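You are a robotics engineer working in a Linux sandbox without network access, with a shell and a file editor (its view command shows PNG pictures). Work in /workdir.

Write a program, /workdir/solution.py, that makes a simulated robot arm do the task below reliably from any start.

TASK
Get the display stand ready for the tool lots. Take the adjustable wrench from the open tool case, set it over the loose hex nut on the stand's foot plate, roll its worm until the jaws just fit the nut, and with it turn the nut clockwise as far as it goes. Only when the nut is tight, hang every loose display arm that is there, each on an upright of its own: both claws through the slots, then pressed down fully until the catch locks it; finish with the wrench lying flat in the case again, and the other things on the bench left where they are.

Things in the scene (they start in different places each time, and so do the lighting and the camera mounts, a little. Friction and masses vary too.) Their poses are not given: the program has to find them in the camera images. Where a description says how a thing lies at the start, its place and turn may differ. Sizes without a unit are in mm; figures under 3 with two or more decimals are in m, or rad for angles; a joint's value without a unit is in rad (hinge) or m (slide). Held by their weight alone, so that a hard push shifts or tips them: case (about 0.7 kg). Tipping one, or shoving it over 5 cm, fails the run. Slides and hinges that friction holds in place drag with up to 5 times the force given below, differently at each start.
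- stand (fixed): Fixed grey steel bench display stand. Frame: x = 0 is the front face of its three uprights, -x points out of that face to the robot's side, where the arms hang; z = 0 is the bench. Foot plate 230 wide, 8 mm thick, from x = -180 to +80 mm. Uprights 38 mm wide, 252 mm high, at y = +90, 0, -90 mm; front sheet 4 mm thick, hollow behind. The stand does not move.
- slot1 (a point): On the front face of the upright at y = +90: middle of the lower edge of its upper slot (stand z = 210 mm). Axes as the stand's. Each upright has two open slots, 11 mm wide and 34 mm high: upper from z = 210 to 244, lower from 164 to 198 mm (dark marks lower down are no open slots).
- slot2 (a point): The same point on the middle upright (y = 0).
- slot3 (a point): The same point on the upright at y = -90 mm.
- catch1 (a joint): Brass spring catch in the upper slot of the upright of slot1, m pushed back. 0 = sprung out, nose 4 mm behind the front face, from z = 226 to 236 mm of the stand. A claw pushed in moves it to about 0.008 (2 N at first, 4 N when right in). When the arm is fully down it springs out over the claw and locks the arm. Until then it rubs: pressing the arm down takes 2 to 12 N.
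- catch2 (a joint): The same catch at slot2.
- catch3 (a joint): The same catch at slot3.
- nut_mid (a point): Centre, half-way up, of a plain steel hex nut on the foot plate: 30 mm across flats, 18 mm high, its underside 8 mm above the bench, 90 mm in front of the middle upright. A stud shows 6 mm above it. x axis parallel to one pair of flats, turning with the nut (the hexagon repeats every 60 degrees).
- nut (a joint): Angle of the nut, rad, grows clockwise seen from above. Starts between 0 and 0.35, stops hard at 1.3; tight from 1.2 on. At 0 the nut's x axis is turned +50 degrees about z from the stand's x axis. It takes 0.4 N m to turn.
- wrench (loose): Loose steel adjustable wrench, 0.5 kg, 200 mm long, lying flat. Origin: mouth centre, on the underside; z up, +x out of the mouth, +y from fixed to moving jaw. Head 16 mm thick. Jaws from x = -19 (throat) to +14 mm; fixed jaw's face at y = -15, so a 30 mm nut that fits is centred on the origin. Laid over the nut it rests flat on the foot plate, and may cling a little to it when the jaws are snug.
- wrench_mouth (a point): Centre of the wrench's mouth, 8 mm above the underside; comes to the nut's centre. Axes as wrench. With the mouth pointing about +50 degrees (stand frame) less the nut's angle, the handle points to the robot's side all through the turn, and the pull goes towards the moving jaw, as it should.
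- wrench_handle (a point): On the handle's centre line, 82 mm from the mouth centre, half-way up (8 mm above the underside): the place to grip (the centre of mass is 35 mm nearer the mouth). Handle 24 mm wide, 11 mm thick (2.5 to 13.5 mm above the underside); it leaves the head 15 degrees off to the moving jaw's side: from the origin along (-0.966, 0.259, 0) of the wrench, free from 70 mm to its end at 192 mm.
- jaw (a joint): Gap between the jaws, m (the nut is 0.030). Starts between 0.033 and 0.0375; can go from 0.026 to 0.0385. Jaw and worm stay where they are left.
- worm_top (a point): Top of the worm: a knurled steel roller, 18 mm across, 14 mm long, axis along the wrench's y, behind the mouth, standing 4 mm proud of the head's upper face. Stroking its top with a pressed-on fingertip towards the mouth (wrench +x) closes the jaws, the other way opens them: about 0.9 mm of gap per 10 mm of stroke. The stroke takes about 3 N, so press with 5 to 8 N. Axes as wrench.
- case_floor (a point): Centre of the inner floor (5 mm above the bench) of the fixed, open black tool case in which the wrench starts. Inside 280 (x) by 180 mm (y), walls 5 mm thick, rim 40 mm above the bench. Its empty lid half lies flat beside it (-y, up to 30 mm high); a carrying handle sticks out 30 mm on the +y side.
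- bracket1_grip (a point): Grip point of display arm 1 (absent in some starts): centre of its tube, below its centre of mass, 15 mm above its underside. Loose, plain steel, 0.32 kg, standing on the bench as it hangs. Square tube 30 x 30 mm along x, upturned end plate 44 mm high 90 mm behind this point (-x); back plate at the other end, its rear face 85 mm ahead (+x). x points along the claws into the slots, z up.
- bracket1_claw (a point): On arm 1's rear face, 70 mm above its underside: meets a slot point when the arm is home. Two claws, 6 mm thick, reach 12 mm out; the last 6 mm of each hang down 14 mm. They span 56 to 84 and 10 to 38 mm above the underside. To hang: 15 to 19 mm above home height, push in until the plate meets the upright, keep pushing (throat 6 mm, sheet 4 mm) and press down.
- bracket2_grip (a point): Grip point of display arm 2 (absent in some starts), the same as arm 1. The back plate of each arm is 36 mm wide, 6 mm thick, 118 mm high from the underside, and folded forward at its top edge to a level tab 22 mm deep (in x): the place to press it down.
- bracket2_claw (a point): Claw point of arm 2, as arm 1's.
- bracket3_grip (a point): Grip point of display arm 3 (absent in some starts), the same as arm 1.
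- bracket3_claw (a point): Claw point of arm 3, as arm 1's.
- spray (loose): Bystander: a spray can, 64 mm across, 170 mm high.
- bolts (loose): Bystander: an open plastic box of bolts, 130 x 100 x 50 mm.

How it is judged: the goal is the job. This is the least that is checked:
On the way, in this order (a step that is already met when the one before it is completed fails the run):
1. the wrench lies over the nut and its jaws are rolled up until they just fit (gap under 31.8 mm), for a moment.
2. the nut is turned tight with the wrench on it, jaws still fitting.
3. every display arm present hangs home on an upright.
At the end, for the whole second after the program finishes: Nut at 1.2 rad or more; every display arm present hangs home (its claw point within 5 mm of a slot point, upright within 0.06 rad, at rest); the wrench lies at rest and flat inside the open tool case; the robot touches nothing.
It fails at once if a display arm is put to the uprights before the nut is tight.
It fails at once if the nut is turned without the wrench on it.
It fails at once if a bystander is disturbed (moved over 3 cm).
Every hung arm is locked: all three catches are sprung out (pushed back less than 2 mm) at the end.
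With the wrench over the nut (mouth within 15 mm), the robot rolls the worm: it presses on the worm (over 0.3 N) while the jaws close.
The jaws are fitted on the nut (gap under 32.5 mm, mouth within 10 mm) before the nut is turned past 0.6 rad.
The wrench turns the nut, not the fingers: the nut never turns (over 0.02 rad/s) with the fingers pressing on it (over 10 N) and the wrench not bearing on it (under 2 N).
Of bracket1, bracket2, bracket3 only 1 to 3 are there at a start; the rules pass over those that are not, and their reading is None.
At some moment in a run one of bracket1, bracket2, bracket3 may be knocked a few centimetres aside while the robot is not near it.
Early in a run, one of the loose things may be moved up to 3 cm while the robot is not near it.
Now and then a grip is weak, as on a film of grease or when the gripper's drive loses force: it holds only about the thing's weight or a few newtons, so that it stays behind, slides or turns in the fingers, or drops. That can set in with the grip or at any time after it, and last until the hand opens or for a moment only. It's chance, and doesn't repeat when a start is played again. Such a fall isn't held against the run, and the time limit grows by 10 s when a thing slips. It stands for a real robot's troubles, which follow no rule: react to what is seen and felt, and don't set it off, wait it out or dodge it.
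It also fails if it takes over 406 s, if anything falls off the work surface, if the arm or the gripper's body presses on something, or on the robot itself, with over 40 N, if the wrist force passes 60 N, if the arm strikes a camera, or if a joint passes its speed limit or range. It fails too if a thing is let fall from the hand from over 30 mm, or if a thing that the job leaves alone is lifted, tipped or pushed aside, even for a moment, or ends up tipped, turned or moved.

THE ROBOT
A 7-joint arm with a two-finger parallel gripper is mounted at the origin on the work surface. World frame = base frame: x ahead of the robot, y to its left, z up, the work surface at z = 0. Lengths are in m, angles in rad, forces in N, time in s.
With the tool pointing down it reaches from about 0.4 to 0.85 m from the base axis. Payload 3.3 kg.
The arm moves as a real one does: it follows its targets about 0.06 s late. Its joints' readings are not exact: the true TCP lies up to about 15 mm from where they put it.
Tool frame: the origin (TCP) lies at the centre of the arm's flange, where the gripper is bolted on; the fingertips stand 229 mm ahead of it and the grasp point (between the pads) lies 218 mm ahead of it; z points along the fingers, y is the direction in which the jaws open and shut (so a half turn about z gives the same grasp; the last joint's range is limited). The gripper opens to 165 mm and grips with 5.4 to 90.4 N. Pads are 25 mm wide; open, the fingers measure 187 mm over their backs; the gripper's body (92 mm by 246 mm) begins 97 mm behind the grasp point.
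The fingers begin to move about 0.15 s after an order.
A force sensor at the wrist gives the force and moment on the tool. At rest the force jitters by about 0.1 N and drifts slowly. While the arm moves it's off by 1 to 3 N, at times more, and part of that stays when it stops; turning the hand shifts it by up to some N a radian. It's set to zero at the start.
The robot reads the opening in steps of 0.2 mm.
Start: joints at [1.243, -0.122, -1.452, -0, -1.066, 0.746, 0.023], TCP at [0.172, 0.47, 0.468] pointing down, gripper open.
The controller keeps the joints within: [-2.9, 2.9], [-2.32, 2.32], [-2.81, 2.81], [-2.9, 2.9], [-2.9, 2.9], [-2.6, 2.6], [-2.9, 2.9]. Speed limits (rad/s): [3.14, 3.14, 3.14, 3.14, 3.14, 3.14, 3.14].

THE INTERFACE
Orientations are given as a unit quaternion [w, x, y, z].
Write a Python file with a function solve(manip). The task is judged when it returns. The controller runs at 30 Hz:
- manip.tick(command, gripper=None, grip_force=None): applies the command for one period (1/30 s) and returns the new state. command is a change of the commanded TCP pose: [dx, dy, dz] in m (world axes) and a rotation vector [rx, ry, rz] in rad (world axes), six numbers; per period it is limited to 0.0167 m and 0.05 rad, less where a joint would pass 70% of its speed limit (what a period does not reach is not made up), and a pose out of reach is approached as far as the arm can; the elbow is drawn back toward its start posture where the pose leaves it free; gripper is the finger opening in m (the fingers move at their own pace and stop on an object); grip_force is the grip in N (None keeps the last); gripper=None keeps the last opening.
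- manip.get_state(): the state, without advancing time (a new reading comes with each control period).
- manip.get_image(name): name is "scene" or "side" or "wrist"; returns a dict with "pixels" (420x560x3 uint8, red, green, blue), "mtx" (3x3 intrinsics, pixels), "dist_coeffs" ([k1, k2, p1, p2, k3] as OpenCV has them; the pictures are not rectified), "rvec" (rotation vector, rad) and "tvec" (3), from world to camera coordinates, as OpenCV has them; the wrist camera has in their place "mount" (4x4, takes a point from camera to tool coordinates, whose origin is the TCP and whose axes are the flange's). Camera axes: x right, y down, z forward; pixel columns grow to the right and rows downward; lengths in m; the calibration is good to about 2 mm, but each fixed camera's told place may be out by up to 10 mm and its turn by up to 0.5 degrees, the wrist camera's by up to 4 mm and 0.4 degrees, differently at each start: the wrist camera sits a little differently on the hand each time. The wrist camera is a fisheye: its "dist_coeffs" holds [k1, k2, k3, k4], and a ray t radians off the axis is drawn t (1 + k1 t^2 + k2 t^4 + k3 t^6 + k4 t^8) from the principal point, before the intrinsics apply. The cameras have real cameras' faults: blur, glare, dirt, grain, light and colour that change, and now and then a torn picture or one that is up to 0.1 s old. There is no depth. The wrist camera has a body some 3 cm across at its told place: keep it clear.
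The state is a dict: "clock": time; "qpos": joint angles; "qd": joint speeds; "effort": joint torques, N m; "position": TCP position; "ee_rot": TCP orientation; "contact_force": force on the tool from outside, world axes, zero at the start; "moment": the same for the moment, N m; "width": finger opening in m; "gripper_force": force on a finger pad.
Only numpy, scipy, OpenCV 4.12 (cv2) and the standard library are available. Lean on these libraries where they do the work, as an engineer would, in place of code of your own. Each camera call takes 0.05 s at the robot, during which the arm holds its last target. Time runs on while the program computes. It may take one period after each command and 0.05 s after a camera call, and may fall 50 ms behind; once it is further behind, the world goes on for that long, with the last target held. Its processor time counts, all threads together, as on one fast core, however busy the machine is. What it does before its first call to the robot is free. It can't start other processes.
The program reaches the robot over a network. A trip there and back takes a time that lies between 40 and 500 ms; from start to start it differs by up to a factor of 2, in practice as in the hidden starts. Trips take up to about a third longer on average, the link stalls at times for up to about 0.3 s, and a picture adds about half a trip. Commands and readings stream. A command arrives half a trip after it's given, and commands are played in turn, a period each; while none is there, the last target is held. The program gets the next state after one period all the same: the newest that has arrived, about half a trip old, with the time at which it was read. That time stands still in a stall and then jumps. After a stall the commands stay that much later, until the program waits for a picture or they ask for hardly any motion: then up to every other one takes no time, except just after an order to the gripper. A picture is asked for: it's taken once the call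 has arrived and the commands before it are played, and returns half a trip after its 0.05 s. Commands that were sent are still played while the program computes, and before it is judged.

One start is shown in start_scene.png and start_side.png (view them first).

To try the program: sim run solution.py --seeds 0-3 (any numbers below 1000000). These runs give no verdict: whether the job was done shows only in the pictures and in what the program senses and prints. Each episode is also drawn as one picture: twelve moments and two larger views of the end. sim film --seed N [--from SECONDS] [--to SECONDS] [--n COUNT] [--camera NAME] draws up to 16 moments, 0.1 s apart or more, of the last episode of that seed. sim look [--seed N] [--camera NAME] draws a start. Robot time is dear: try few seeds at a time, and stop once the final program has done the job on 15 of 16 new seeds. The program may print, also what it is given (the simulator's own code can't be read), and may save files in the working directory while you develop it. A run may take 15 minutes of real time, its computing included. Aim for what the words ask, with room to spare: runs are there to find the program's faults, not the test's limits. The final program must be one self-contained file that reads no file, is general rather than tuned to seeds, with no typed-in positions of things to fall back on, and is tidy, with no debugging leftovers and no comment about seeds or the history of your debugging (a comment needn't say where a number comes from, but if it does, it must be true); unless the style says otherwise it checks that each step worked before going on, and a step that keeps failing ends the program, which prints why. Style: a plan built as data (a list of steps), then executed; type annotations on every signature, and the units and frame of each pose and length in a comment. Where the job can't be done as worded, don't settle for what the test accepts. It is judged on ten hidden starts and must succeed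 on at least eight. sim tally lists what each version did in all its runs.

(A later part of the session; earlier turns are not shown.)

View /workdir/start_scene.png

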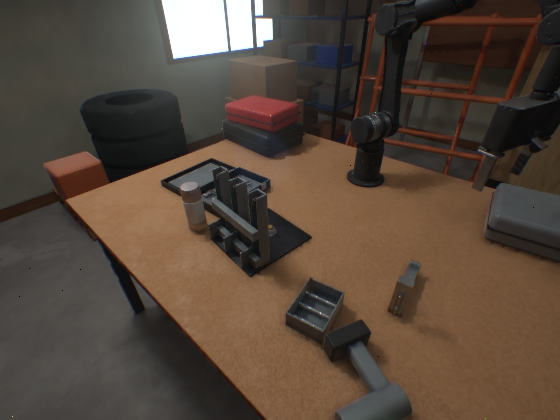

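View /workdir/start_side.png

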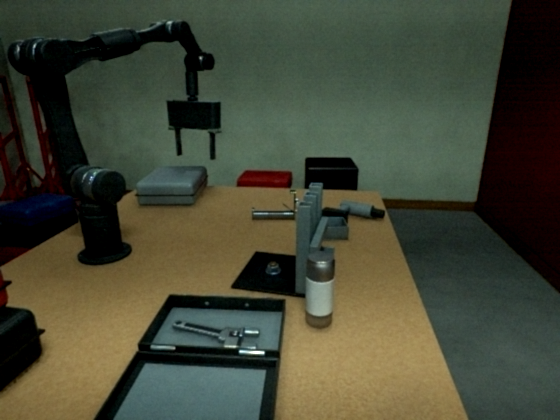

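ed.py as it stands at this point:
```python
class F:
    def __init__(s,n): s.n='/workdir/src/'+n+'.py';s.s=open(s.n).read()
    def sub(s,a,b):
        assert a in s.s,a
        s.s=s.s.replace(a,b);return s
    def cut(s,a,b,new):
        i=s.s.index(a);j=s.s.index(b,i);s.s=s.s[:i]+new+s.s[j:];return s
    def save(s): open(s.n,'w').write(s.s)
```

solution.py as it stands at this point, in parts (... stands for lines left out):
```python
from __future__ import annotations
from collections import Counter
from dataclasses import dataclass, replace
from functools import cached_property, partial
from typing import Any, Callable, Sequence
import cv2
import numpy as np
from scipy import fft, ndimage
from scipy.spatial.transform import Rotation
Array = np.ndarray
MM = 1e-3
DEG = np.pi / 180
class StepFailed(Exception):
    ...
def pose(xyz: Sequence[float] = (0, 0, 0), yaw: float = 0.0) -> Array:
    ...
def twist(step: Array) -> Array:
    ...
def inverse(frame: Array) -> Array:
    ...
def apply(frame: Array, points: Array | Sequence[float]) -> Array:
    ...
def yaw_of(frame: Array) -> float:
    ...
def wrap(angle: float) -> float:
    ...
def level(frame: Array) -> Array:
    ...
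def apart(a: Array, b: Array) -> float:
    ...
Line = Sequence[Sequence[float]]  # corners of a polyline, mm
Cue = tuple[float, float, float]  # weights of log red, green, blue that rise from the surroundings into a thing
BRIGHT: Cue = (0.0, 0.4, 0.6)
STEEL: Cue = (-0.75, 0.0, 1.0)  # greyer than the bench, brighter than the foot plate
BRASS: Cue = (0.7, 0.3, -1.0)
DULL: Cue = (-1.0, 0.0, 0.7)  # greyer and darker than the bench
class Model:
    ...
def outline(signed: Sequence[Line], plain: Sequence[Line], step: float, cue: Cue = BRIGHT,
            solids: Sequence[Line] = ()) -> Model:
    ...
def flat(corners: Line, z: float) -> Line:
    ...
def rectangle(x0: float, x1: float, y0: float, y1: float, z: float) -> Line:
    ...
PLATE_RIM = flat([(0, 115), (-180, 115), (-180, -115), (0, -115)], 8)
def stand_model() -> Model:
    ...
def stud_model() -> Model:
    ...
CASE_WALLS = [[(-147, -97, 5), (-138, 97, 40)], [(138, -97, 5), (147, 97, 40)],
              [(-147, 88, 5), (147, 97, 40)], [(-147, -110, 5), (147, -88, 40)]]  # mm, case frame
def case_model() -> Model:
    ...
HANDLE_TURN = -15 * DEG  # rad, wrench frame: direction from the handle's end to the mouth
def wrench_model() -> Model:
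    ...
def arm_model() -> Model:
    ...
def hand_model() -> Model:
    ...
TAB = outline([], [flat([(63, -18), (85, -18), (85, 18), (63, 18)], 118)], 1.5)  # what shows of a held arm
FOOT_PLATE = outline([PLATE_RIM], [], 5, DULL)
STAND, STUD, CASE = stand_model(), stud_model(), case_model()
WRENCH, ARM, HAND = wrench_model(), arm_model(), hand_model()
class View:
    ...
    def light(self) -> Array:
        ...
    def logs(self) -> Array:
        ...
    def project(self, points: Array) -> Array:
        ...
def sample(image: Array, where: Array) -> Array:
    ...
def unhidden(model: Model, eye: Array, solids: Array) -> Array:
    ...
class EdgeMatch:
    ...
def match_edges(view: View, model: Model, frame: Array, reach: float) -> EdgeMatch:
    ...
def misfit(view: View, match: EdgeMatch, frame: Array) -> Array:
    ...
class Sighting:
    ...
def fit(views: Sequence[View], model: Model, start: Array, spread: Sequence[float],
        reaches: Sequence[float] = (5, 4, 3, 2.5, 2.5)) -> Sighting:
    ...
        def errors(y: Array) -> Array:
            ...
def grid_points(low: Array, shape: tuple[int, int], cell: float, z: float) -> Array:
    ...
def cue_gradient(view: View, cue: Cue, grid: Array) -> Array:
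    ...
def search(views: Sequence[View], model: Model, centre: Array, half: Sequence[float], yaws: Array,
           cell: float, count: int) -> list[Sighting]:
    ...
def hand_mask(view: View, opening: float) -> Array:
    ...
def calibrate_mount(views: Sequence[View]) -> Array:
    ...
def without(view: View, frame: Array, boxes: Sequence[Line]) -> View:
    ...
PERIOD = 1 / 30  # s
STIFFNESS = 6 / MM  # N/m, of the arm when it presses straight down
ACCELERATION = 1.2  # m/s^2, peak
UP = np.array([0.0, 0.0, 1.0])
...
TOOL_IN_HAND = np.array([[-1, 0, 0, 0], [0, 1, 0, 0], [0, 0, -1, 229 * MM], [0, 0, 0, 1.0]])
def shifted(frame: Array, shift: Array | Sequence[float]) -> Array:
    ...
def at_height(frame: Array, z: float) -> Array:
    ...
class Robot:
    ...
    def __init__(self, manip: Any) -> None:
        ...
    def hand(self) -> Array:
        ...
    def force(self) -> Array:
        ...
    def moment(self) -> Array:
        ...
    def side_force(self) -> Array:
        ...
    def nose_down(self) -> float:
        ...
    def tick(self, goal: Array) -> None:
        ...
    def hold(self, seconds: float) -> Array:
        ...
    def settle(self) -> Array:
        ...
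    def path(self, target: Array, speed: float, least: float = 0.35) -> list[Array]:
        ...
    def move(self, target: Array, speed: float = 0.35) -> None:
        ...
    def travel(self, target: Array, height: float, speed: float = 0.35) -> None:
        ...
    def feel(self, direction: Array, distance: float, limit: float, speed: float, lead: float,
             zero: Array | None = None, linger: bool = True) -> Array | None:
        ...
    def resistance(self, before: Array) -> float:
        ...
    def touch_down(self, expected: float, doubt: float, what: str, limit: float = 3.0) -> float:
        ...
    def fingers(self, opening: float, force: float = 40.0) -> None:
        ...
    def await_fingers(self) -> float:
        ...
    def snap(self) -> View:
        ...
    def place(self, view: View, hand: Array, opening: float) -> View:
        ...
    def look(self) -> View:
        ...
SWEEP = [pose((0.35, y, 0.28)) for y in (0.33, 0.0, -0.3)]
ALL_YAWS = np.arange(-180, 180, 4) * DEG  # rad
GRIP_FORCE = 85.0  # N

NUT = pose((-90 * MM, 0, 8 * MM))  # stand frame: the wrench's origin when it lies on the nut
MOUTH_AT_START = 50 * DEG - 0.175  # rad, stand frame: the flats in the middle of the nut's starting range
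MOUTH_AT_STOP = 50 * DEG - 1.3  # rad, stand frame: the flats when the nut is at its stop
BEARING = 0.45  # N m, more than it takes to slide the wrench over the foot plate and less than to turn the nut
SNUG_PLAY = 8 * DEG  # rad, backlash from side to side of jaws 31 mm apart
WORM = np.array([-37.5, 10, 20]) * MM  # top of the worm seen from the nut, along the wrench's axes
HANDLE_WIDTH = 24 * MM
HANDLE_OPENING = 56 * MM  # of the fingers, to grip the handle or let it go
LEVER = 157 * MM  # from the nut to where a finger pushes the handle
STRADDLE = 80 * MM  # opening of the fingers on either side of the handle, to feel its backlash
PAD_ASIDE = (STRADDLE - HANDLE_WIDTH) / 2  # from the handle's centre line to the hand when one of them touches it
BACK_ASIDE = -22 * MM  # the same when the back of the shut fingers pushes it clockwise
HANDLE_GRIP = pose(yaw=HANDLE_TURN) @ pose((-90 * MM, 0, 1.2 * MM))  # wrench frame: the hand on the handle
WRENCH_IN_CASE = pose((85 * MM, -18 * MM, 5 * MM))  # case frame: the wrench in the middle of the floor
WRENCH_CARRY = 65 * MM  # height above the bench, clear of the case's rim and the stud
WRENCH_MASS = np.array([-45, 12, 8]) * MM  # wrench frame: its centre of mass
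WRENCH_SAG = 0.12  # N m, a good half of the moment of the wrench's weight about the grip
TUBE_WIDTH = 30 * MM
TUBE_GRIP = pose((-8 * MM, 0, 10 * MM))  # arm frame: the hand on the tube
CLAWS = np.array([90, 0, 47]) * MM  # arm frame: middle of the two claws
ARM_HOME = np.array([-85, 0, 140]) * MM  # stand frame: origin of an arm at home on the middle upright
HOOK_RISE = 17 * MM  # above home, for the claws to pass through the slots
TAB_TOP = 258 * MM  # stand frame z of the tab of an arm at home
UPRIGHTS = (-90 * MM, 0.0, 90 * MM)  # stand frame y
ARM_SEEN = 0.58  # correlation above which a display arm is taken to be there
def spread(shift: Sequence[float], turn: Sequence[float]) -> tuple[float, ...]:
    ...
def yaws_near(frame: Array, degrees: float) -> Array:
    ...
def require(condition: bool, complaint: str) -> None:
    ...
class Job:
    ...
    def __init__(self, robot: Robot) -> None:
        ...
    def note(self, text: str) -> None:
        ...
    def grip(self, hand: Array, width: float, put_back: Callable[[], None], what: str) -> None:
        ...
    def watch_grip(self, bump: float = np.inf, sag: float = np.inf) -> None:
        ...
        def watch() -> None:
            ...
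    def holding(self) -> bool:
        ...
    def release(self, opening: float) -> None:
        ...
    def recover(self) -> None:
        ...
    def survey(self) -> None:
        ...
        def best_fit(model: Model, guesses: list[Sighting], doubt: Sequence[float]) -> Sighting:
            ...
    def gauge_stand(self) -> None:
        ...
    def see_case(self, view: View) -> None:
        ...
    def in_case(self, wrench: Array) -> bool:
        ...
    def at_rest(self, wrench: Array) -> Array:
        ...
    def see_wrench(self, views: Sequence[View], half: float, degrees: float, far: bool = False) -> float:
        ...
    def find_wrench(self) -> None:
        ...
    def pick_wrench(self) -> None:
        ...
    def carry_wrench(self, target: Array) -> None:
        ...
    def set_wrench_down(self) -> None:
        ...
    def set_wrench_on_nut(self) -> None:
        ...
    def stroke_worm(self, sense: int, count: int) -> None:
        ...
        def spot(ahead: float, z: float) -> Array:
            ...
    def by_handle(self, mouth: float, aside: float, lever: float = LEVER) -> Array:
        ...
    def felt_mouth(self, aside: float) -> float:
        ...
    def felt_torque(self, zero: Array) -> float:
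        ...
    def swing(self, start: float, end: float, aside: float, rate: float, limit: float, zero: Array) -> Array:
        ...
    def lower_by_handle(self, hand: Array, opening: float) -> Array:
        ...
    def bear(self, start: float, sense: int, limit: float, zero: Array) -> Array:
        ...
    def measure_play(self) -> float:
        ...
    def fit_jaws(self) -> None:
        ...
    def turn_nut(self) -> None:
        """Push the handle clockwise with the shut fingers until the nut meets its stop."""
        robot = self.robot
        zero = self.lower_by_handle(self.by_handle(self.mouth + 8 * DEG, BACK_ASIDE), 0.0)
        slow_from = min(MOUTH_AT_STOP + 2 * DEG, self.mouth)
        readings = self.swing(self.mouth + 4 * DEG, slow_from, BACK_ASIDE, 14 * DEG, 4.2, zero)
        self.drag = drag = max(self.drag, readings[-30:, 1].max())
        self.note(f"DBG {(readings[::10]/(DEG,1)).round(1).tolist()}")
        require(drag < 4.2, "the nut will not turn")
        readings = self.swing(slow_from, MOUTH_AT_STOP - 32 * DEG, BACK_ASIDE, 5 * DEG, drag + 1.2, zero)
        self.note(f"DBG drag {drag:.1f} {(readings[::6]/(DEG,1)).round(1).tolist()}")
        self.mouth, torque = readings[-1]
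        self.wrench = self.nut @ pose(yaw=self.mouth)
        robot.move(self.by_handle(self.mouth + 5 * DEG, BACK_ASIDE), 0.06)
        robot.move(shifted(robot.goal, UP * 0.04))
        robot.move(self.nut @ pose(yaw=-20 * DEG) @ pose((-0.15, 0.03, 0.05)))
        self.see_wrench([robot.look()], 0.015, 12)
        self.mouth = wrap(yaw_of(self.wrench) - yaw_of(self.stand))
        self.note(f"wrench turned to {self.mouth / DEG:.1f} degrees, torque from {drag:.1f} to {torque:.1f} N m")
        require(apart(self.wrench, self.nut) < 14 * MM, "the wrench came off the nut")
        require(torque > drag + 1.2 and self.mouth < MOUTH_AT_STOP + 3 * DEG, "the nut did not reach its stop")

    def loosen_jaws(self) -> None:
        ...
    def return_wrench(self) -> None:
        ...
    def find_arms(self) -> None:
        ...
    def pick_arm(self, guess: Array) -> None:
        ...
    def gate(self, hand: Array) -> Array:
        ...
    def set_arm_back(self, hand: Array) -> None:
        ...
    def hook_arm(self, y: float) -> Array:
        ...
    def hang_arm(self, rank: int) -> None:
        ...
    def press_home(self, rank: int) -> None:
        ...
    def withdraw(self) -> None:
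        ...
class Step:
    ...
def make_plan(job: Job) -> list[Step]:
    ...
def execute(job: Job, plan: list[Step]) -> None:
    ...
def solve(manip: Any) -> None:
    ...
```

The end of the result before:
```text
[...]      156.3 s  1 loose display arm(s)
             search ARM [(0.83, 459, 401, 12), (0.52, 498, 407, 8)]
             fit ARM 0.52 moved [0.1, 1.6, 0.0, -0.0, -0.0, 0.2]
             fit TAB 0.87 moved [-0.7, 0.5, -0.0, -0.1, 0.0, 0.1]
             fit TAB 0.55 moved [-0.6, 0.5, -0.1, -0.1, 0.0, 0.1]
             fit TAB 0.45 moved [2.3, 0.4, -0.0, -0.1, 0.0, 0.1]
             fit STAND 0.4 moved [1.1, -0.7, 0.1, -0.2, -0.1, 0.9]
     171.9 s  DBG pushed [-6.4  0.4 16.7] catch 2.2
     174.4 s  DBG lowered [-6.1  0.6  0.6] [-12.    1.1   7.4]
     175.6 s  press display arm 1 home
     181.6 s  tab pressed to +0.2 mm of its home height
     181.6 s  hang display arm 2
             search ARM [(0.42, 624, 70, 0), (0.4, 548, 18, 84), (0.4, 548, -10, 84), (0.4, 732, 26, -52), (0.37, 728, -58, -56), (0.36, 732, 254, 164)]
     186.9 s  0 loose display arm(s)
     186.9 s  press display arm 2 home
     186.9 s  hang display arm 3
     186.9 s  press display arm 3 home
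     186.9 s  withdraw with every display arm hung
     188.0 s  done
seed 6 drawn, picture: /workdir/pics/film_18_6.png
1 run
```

```bash
cd /workdir && python3 - <<'E'
from ed import F
F('e_job').sub("14 * DEG, 4.2, zero","14 * DEG, HARDEST, zero").sub("require(drag < 4.2,","require(drag < HARDEST,").sub('''SNUG_PLAY =''','''HARDEST = 4.8  # N m, the most that the nut may take on its way, to stay within the wrist's limit at the stop
SNUG_PLAY =''').save()
E
cat > inj.txt <<'E'

_inj = dict(n=0, on=None, t=0, state=0)
_grip, _tick = Job.grip, _Rec.tick
def _g(self, *a):
    _inj['n'] += 1; _inj.update(on=INJ.get(_inj['n']), t=self.robot.state['clock'], state=0); return _grip(self, *a)
Job.grip = _g
def _t(s, c, **k):
    i = _inj; now = s.log[-1][2]['clock'] if s.log else 0
    if i['on']:
        delay, kind, dur = i['on']
        if k.get('gripper', 0) > 0: i['on'] = None
        elif i['state'] == 0 and now > i['t'] + delay:
            print('   INJECT', round(now, 1), i['on']); i['state'] = 1
            k = dict(gripper=0.0, grip_force=5.4) if kind == 'weak' else dict(gripper=0.036, grip_force=20)
        elif i['state'] == 1 and now > i['t'] + delay + dur:
            k = dict(gripper=0.0, grip_force=85); i['on'] = None
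    return _tick(s, c, **k)
_Rec.tick = _t
E
cat > runi.sh <<'E'
#!/bin/bash
# runi.sh SEED 'INJ dict': a recorded run with injected weak grips
cd /workdir; s=$1; (cat src/[a-z]_*.py; sed "s#run_%d.pkl' % (_tm.time() \* 1e3)#r$s.pkl'#" rec.txt; echo "INJ=$2"; cat inj.txt) > dev$s.py; sim run dev$s.py --seeds $s > d/out$s.txt 2>&1; rm dev$s.py; cut -c1-200 d/out$s.txt | grep -v -E "fit (TAB|STAND|CASE)|search CASE"
E
chmod +x runi.sh
./runi.sh 6 "{1:(1.0,'weak',99),2:(4.6,'weak',99),4:(1.0,'weak',99),5:(6.6,'weak',0.5),7:(8,'weak',99)}" > /tmp/a.txt &
./runi.sh 2 "{1:(5.2,'drop',0.3),2:(9.5,'weak',99),4:(7.0,'drop',0.3),6:(1.6,'drop',0.3),7:(1.0,'weak',99)}" > /tmp/b.txt; wait; cat /tmp/a.txt /tmp/b.txt
```

```text
seed 6: ran (306.11 s, 1.73 s of it while the program computed)
  peaks (forces smoothed over 0.04 s; joint_speed as a share of its limit): {'wrist_N': 41.07, 'joint_speed': 0.39}
  printed:
       0.0 s  survey the bench
             search FOOT_PLATE [(1.02, 710, -40, -2), (0.78, 570, -335, -2)]
       6.2 s  gauge the stand
      13.7 s  set the wrench on the nut
             search WRENCH [(0.39, 608, -363, -1), (0.16, 593, -313, -5)]
             search WRENCH [(0.39, 608, -361, 0), (0.22, 563, -232, -84)]
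             fit WRENCH 0.4 moved [1.7, 0.7, 0.0, 0.0, 0.0, 0.5]
             search WRENCH [(0.35, 608, -364, -3)]
             fit WRENCH 0.35 moved [1.5, 0.6, 0.0, -0.0, 0.0, 0.8]
       INJECT 22.5 (1.0, 'weak', 99)
      23.7 s  failed: the wrench's head stayed down
      31.6 s  set the wrench on the nut
             search WRENCH [(0.38, 600, -349, -6), (0.15, 615, -379, -6)]
             search WRENCH [(0.39, 601, -348, -4), (0.2, 589, -300, 0)]
             fit WRENCH 0.36 moved [0.4, 0.6, 0.0, -0.0, -0.0, 0.6]
             search WRENCH [(0.36, 604, -348, -3)]
             fit WRENCH 0.38 moved [-0.5, 0.4, 0.0, -0.0, 0.0, -1.0]
       INJECT 43.6 (4.6, 'weak', 99)
      44.1 s  failed: it turned in the fingers
      49.9 s  while recovering: did not feel the wrench come to rest
      52.1 s  set the wrench on the nut
             search WRENCH [(0.54, 579, -64, 38), (0.27, 614, -49, 38)]
             search WRENCH [(0.55, 578, -62, 40), (0.3, 569, -47, 112)]
             fit WRENCH 0.42 moved [-1.1, -0.5, -0.0, 0.0, 0.0, 0.7]
             search WRENCH [(0.44, 579, -65, 39)]
             fit WRENCH 0.38 moved [-0.4, -0.1, -0.0, -0.0, 0.0, 0.2]
      65.8 s  failed: it turned in the fingers
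      71.9 s  set the wrench on the nut
             search WRENCH [(0.56, 577, -64, 39), (0.27, 617, -47, 39)]
             search WRENCH [(0.58, 576, -62, 40), (0.31, 573, -44, 108)]
             fit WRENCH 0.41 moved [-0.1, -0.0, 0.0, -0.0, 0.0, 0.6]
             search WRENCH [(0.45, 578, -64, 39)]
             fit WRENCH 0.37 moved [-0.4, 0.8, -0.0, -0.0, 0.0, 0.7]
       INJECT 81.0 (1.0, 'weak', 99)
      83.8 s  failed: the wrench's head stayed down
      89.7 s  while recovering: did not feel the wrench come to rest
      91.9 s  set the wrench on the nut
             search WRENCH [(0.57, 580, -64, 40), (0.27, 615, -51, 38)]
             search WRENCH [(0.62, 579, -62, 40), (0.31, 573, -44, 108)]
             fit WRENCH 0.4 moved [0.0, 0.2, -0.0, -0.0, 0.0, -0.4]
             search WRENCH [(0.46, 580, -63, 40)]
             fit WRENCH 0.4 moved [0.1, -1.2, 0.0, 0.0, 0.0, -0.6]
             fit WRENCH 0.36 moved [2.3, 1.4, 0.1, -0.0, 0.0, 0.1]
             fit STUD 0.6 moved [1.0, -0.5, -0.0, 0.0, 0.0, -0.0]
       INJECT 106.9 (6.6, 'weak', 0.5)
     112.8 s  fit the jaws
     145.9 s  DBG cw 15.8 free 24.5 end 44.3 drag 0.63 [[48.93, 0.01], [47.95, -0.01], [47.01, 0.02], [45.17, 0.0], [43.54, 0.01], [42.28, 0.2], [40.56, 0.21], [38.94, 0.17], [37.25, 0.21], [35.49, 0.
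     145.9 s  DBG back [[11.67, -0.09], [13.93, -0.03], [14.05, 0.01], [15.39, -0.0], [16.78, 0.0], [18.14, 0.31], [19.55, 0.19], [20.64, 0.22], [22.09, 0.18], [23.53, 0.19], [24.78, 0.15], [26.2, 0.1
     145.9 s  backlash 26.6 degrees
     175.9 s  DBG cw 28.6 free 0.3 end 32.4 drag 1.11 [[40.02, -0.03], [39.16, -0.03], [37.96, -0.03], [36.38, -0.0], [34.65, -0.01], [33.18, -0.01], [31.59, -0.01], [30.65, 0.45]]
     175.9 s  DBG back [[16.79, -0.01], [23.2, 0.09], [25.98, 0.01], [27.18, 0.04], [28.13, 0.01], [29.59, 0.26]]
     175.9 s  backlash 1.3 degrees
     175.9 s  turn the nut
     184.1 s  DBG [[39.3, 0.1], [35.2, 0.1], [31.6, 0.9], [27.5, 1.2], [23.1, 1.2], [18.2, 1.2], [13.6, 1.2], [9.4, 1.4], [6.4, 1.5], [2.3, 1.7], [-1.7, 1.8], [-6.3, 1.9], [-10.3, 2.1]]
     187.1 s  DBG drag 2.2 [[-16.4, 2.4], [-17.0, 2.4], [-17.2, 2.4], [-18.1, 2.4], [-18.9, 2.5], [-19.7, 2.5], [-20.6, 2.5], [-21.5, 2.6], [-22.3, 2.7], [-23.0, 2.7], [-23.9, 2.8], [-24.7, 2.8], [-25
             search WRENCH [(0.34, 607, -34, -30)]
             fit WRENCH 0.36 moved [-1.5, 0.8, 0.0, -0.0, 0.0, -0.4]
     189.6 s  wrench turned to -28.5 degrees, torque from 2.2 to 3.4 N m
     189.6 s  loosen the jaws
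     202.9 s  return the wrench
             search WRENCH [(0.49, 611, -32, -26), (0.23, 646, -47, -22)]
             search WRENCH [(0.55, 608, -33, -28), (0.29, 566, -6, 156)]
             fit WRENCH 0.3 moved [1.5, -0.7, 0.1, 0.0, 0.0, 0.2]
             search WRENCH [(0.37, 612, -33, -26)]
             fit WRENCH 0.36 moved [0.9, 0.4, 0.1, -0.0, 0.0, 0.3]
             search WRENCH [(0.41, 591, -356, -8), (0.15, 568, -354, 18)]
             search WRENCH [(0.41, 592, -355, -8), (0.24, 558, -232, -84)]
             fit WRENCH 0.42 moved [-0.4, -0.1, 0.0, 0.0, -0.0, -0.4]
             search WRENCH [(0.38, 596, -356, -7)]
             fit WRENCH 0.39 moved [-1.1, -0.8, -0.0, 0.0, 0.0, -1.2]
     228.4 s  hang display arm 1
             search ARM [(0.83, 456, 398, 12), (0.44, 416, 390, -168), (0.41, 584, 462, -140), (0.41, 616, 70, -4), (0.41, 596, 438, -160), (0.4, 528, 414, 12)]
     235.0 s  1 loose display arm(s)
             search ARM [(0.84, 459, 401, 12), (0.53, 495, 413, 16)]
             fit ARM 0.51 moved [0.4, 1.2, 0.0, -0.0, -0.0, 0.3]
       INJECT 249.8 (8, 'weak', 99)
     251.0 s  DBG pushed [-1.9  0.5 16.2] catch 2.8
     252.9 s  DBG lowered [2.5 0.3 8.6] [-14.8   1.4  23. ]
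     252.9 s  failed: the claws did not hook on
     264.5 s  while recovering: did not feel the bench
     266.7 s  hang display arm 1
             search ARM [(0.81, 452, 398, 12), (0.42, 408, 390, -168), (0.41, 588, 450, -152), (0.39, 568, 470, -128), (0.39, 620, 70, -4), (0.37, 544, 18, 88)]
     272.2 s  1 loose display arm(s)
             search ARM [(0.81, 452, 401, 12), (0.51, 497, 413, 14)]
             fit ARM 0.47 moved [0.9, 0.1, 0.1, -0.0, -0.0, 0.0]
     288.3 s  DBG pushed [-1.8 -0.1 16.8] catch 2.3
     290.8 s  DBG lowered [-1.6 -0.4  0.6] [-12.3   0.6   7. ]
     291.9 s  press display arm 1 home
     298.0 s  tab pressed to +0.2 mm of its home height
     298.0 s  hang display arm 2
             search ARM [(0.4, 736, 26, -52), (0.39, 616, 70, -4), (0.38, 732, -66, -56), (0.38, 544, 14, 92), (0.36, 732, 254, 164), (0.36, 544, -10, -92)]
     303.3 s  0 loose display arm(s)
     303.3 s  press display arm 2 home
     303.3 s  hang display arm 3
     303.3 s  press display arm 3 home
     303.3 s  withdraw with every display arm hung
     304.4 s  done
seed 6 drawn, picture: /workdir/pics/film_19_6.png
1 run
seed 2: ran (263.37 s, 1.78 s of it while the program computed)
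  peaks (forces smoothed over 0.04 s; joint_speed as a share of its limit): {'wrist_N': 28.25, 'joint_speed': 0.38}
  printed:
       0.0 s  survey the bench
             search FOOT_PLATE [(0.95, 665, -20, -6), (0.74, 490, -380, 8)]
       6.1 s  gauge the stand
      13.5 s  set the wrench on the nut
             search WRENCH [(0.67, 545, -378, 8), (0.27, 578, -371, 12)]
             search WRENCH [(0.68, 546, -379, 8), (0.28, 582, -373, 12)]
             fit WRENCH 0.44 moved [1.4, -0.5, 0.1, -0.0, 0.0, 0.5]
             search WRENCH [(0.54, 547, -378, 9)]
             fit WRENCH 0.45 moved [0.0, -0.1, 0.1, -0.0, 0.0, 0.2]
       INJECT 26.5 (5.2, 'drop', 0.3)
      27.1 s  failed: it slipped out of the fingers
      29.5 s  set the wrench on the nut
             search WRENCH [(0.6, 533, -41, 37), (0.24, 563, -24, 39)]
             search WRENCH [(0.59, 530, -37, 40), (0.25, 522, -76, -68)]
             fit WRENCH 0.45 moved [0.3, 0.0, 0.1, -0.0, 0.0, 0.4]
             search WRENCH [(0.52, 534, -41, 38)]
             fit WRENCH 0.43 moved [1.0, 0.2, 0.1, -0.0, 0.0, 0.4]
             fit WRENCH 0.28 moved [2.9, -0.9, 0.1, 0.0, 0.0, 0.1]
             fit STUD 0.57 moved [-1.4, -0.9, 0.0, 0.0, -0.0, -0.0]
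       INJECT 47.1 (9.5, 'weak', 99)
      50.4 s  fit the jaws
      78.2 s  DBG cw 38.2 free 0.1 end 42.9 drag 1.08 [[48.96, -0.02], [47.96, -0.01], [46.95, 0.01], [45.33, -0.01], [43.59, -0.02], [41.93, -0.03], [40.53, -0.01]]
      78.2 s  DBG back [[34.11, -0.06], [36.31, -0.03], [36.52, 0.02], [37.66, -0.0], [39.25, 0.08], [40.29, 0.34], [41.38, 0.71]]
      78.2 s  backlash 3.2 degrees
      78.2 s  turn the nut
      87.2 s  DBG [[48.2, 0.0], [44.2, 0.0], [40.6, 0.5], [36.9, 1.2], [32.3, 1.2], [27.5, 1.2], [23.7, 1.2], [19.2, 1.2], [14.6, 1.3], [10.2, 1.4], [6.2, 1.7], [2.3, 1.8], [-2.0, 1.9], [-6.2, 2.0], [
      91.3 s  DBG drag 2.1 [[-16.8, 2.0], [-16.8, 2.1], [-17.3, 2.1], [-18.3, 2.0], [-19.2, 1.9], [-20.2, 2.0], [-21.1, 2.0], [-22.1, 2.0], [-23.0, 2.0], [-23.9, 2.0], [-24.9, 1.9], [-25.9, 1.9], [-26
             search WRENCH [(0.47, 575, -11, -37)]
             fit WRENCH 0.45 moved [0.5, 0.1, 0.0, -0.0, -0.0, -0.2]
      93.8 s  wrench turned to -32.6 degrees, torque from 2.1 to 3.4 N m
      93.8 s  loosen the jaws
     106.9 s  return the wrench
             search WRENCH [(0.65, 575, -9, -36), (0.29, 610, -26, -30)]
             search WRENCH [(0.64, 574, -9, -36), (0.26, 532, 24, 152)]
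             fit WRENCH 0.41 moved [1.0, 0.2, 0.1, 0.0, 0.0, 0.4]
             search WRENCH [(0.47, 576, -9, -35)]
             fit WRENCH 0.41 moved [-1.4, -0.1, 0.1, 0.0, -0.0, 0.5]
     117.9 s  failed: it slipped out of the fingers
     120.3 s  loosen the jaws
     133.2 s  return the wrench
             search WRENCH [(0.6, 575, -6, -33), (0.23, 613, -26, -27)]
             search WRENCH [(0.57, 577, -6, -32), (0.26, 562, 36, 88)]
             fit WRENCH 0.38 moved [0.7, -1.1, 0.1, 0.0, 0.0, 0.8]
             search WRENCH [(0.44, 573, -6, -34)]
             fit WRENCH 0.38 moved [1.1, -2.4, 0.1, 0.0, 0.0, -0.2]
       INJECT 148.9 (7.0, 'drop', 0.3)
     149.0 s  failed: it ran into something
     151.7 s  loosen the jaws
     151.7 s  return the wrench
             search WRENCH [(0.42, 548, -246, 6), (0.23, 580, -236, 12)]
             search WRENCH [(0.44, 546, -242, 8), (0.28, 422, -242, -172)]
             fit WRENCH 0.37 moved [-0.0, 1.5, -0.0, -0.0, 0.0, -0.5]
             search WRENCH [(0.39, 545, -241, 8)]
             fit WRENCH 0.43 moved [0.4, -0.1, 0.0, -0.0, 0.0, 1.1]
             search WRENCH [(0.64, 540, -402, 2), (0.32, 550, -367, 10)]
             search WRENCH [(0.62, 542, -400, 4), (0.3, 548, -370, 8)]
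             fit WRENCH 0.44 moved [0.4, -0.3, 0.0, -0.0, 0.0, 0.9]
             search WRENCH [(0.52, 541, -402, 3)]
             fit WRENCH 0.44 moved [0.3, -0.1, 0.0, -0.0, 0.0, 0.5]
     174.1 s  hang display arm 1
             search ARM [(0.9, 508, 262, -16), (0.56, 536, 254, 164), (0.44, 652, 258, -168), (0.43, 648, 218, 160), (0.43, 644, 270, -156), (0.41, 560, 98, 172)]
     180.9 s  1 loose display arm(s)
             search ARM [(0.86, 508, 262, -14), (0.53, 544, 256, -12)]
             fit ARM 0.59 moved [-0.6, 1.8, 0.0, 0.0, -0.0, -1.2]
       INJECT 189.6 (1.6, 'drop', 0.3)
     190.0 s  failed: it slipped out of the fingers
     192.3 s  hang display arm 1
             search ARM [(0.89, 516, 266, -12), (0.54, 544, 262, 164), (0.49, 660, 266, -168), (0.47, 468, 278, 168), (0.44, 656, 222, 156), (0.42, 560, 98, 172)]
     196.9 s  1 loose display arm(s)
             search ARM [(0.86, 516, 269, -14), (0.55, 552, 260, -16)]
             fit ARM 0.58 moved [2.2, 2.2, 0.1, -0.0, 0.0, -0.9]
       INJECT 205.1 (1.0, 'weak', 99)
     212.3 s  DBG pushed [ 0.8  0.7 16.1] catch 6.5
     214.1 s  DBG lowered [ 5.8  0.6 10.5] [-14.    1.7  22.6]
     214.1 s  failed: the claws did not hook on
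     225.8 s  hang display arm 1
             search ARM [(0.9, 508, 274, -16), (0.48, 652, 266, -172), (0.44, 644, 226, 156), (0.42, 560, 98, 172), (0.4, 648, 90, 176), (0.38, 508, 38, 88)]
     231.2 s  1 loose display arm(s)
             search ARM [(0.85, 508, 277, -16), (0.57, 544, 265, -16)]
             fit ARM 0.59 moved [0.1, 0.7, 0.0, 0.0, -0.0, -1.5]
     245.8 s  DBG pushed [-6.9  0.5 16.6] catch 2.2
     248.3 s  DBG lowered [-6.2  0.6  0.4] [-11.6   1.7   9.6]
     249.4 s  press display arm 1 home
     255.4 s  tab pressed to +0.2 mm of its home height
     255.4 s  hang display arm 2
             search ARM [(0.42, 560, 98, 172), (0.4, 648, 90, 176), (0.38, 600, 98, 0), (0.38, 508, 38, 88), (0.37, 724, 266, 156), (0.36, 584, 86, -16)]
     260.6 s  0 loose display arm(s)
     260.6 s  press display arm 2 home
     260.6 s  hang display arm 3
     260.6 s  press display arm 3 home
     260.6 s  withdraw with every display arm hung
     261.6 s  done
seed 2 drawn, picture: /workdir/pics/film_20_2.png
1 run
```

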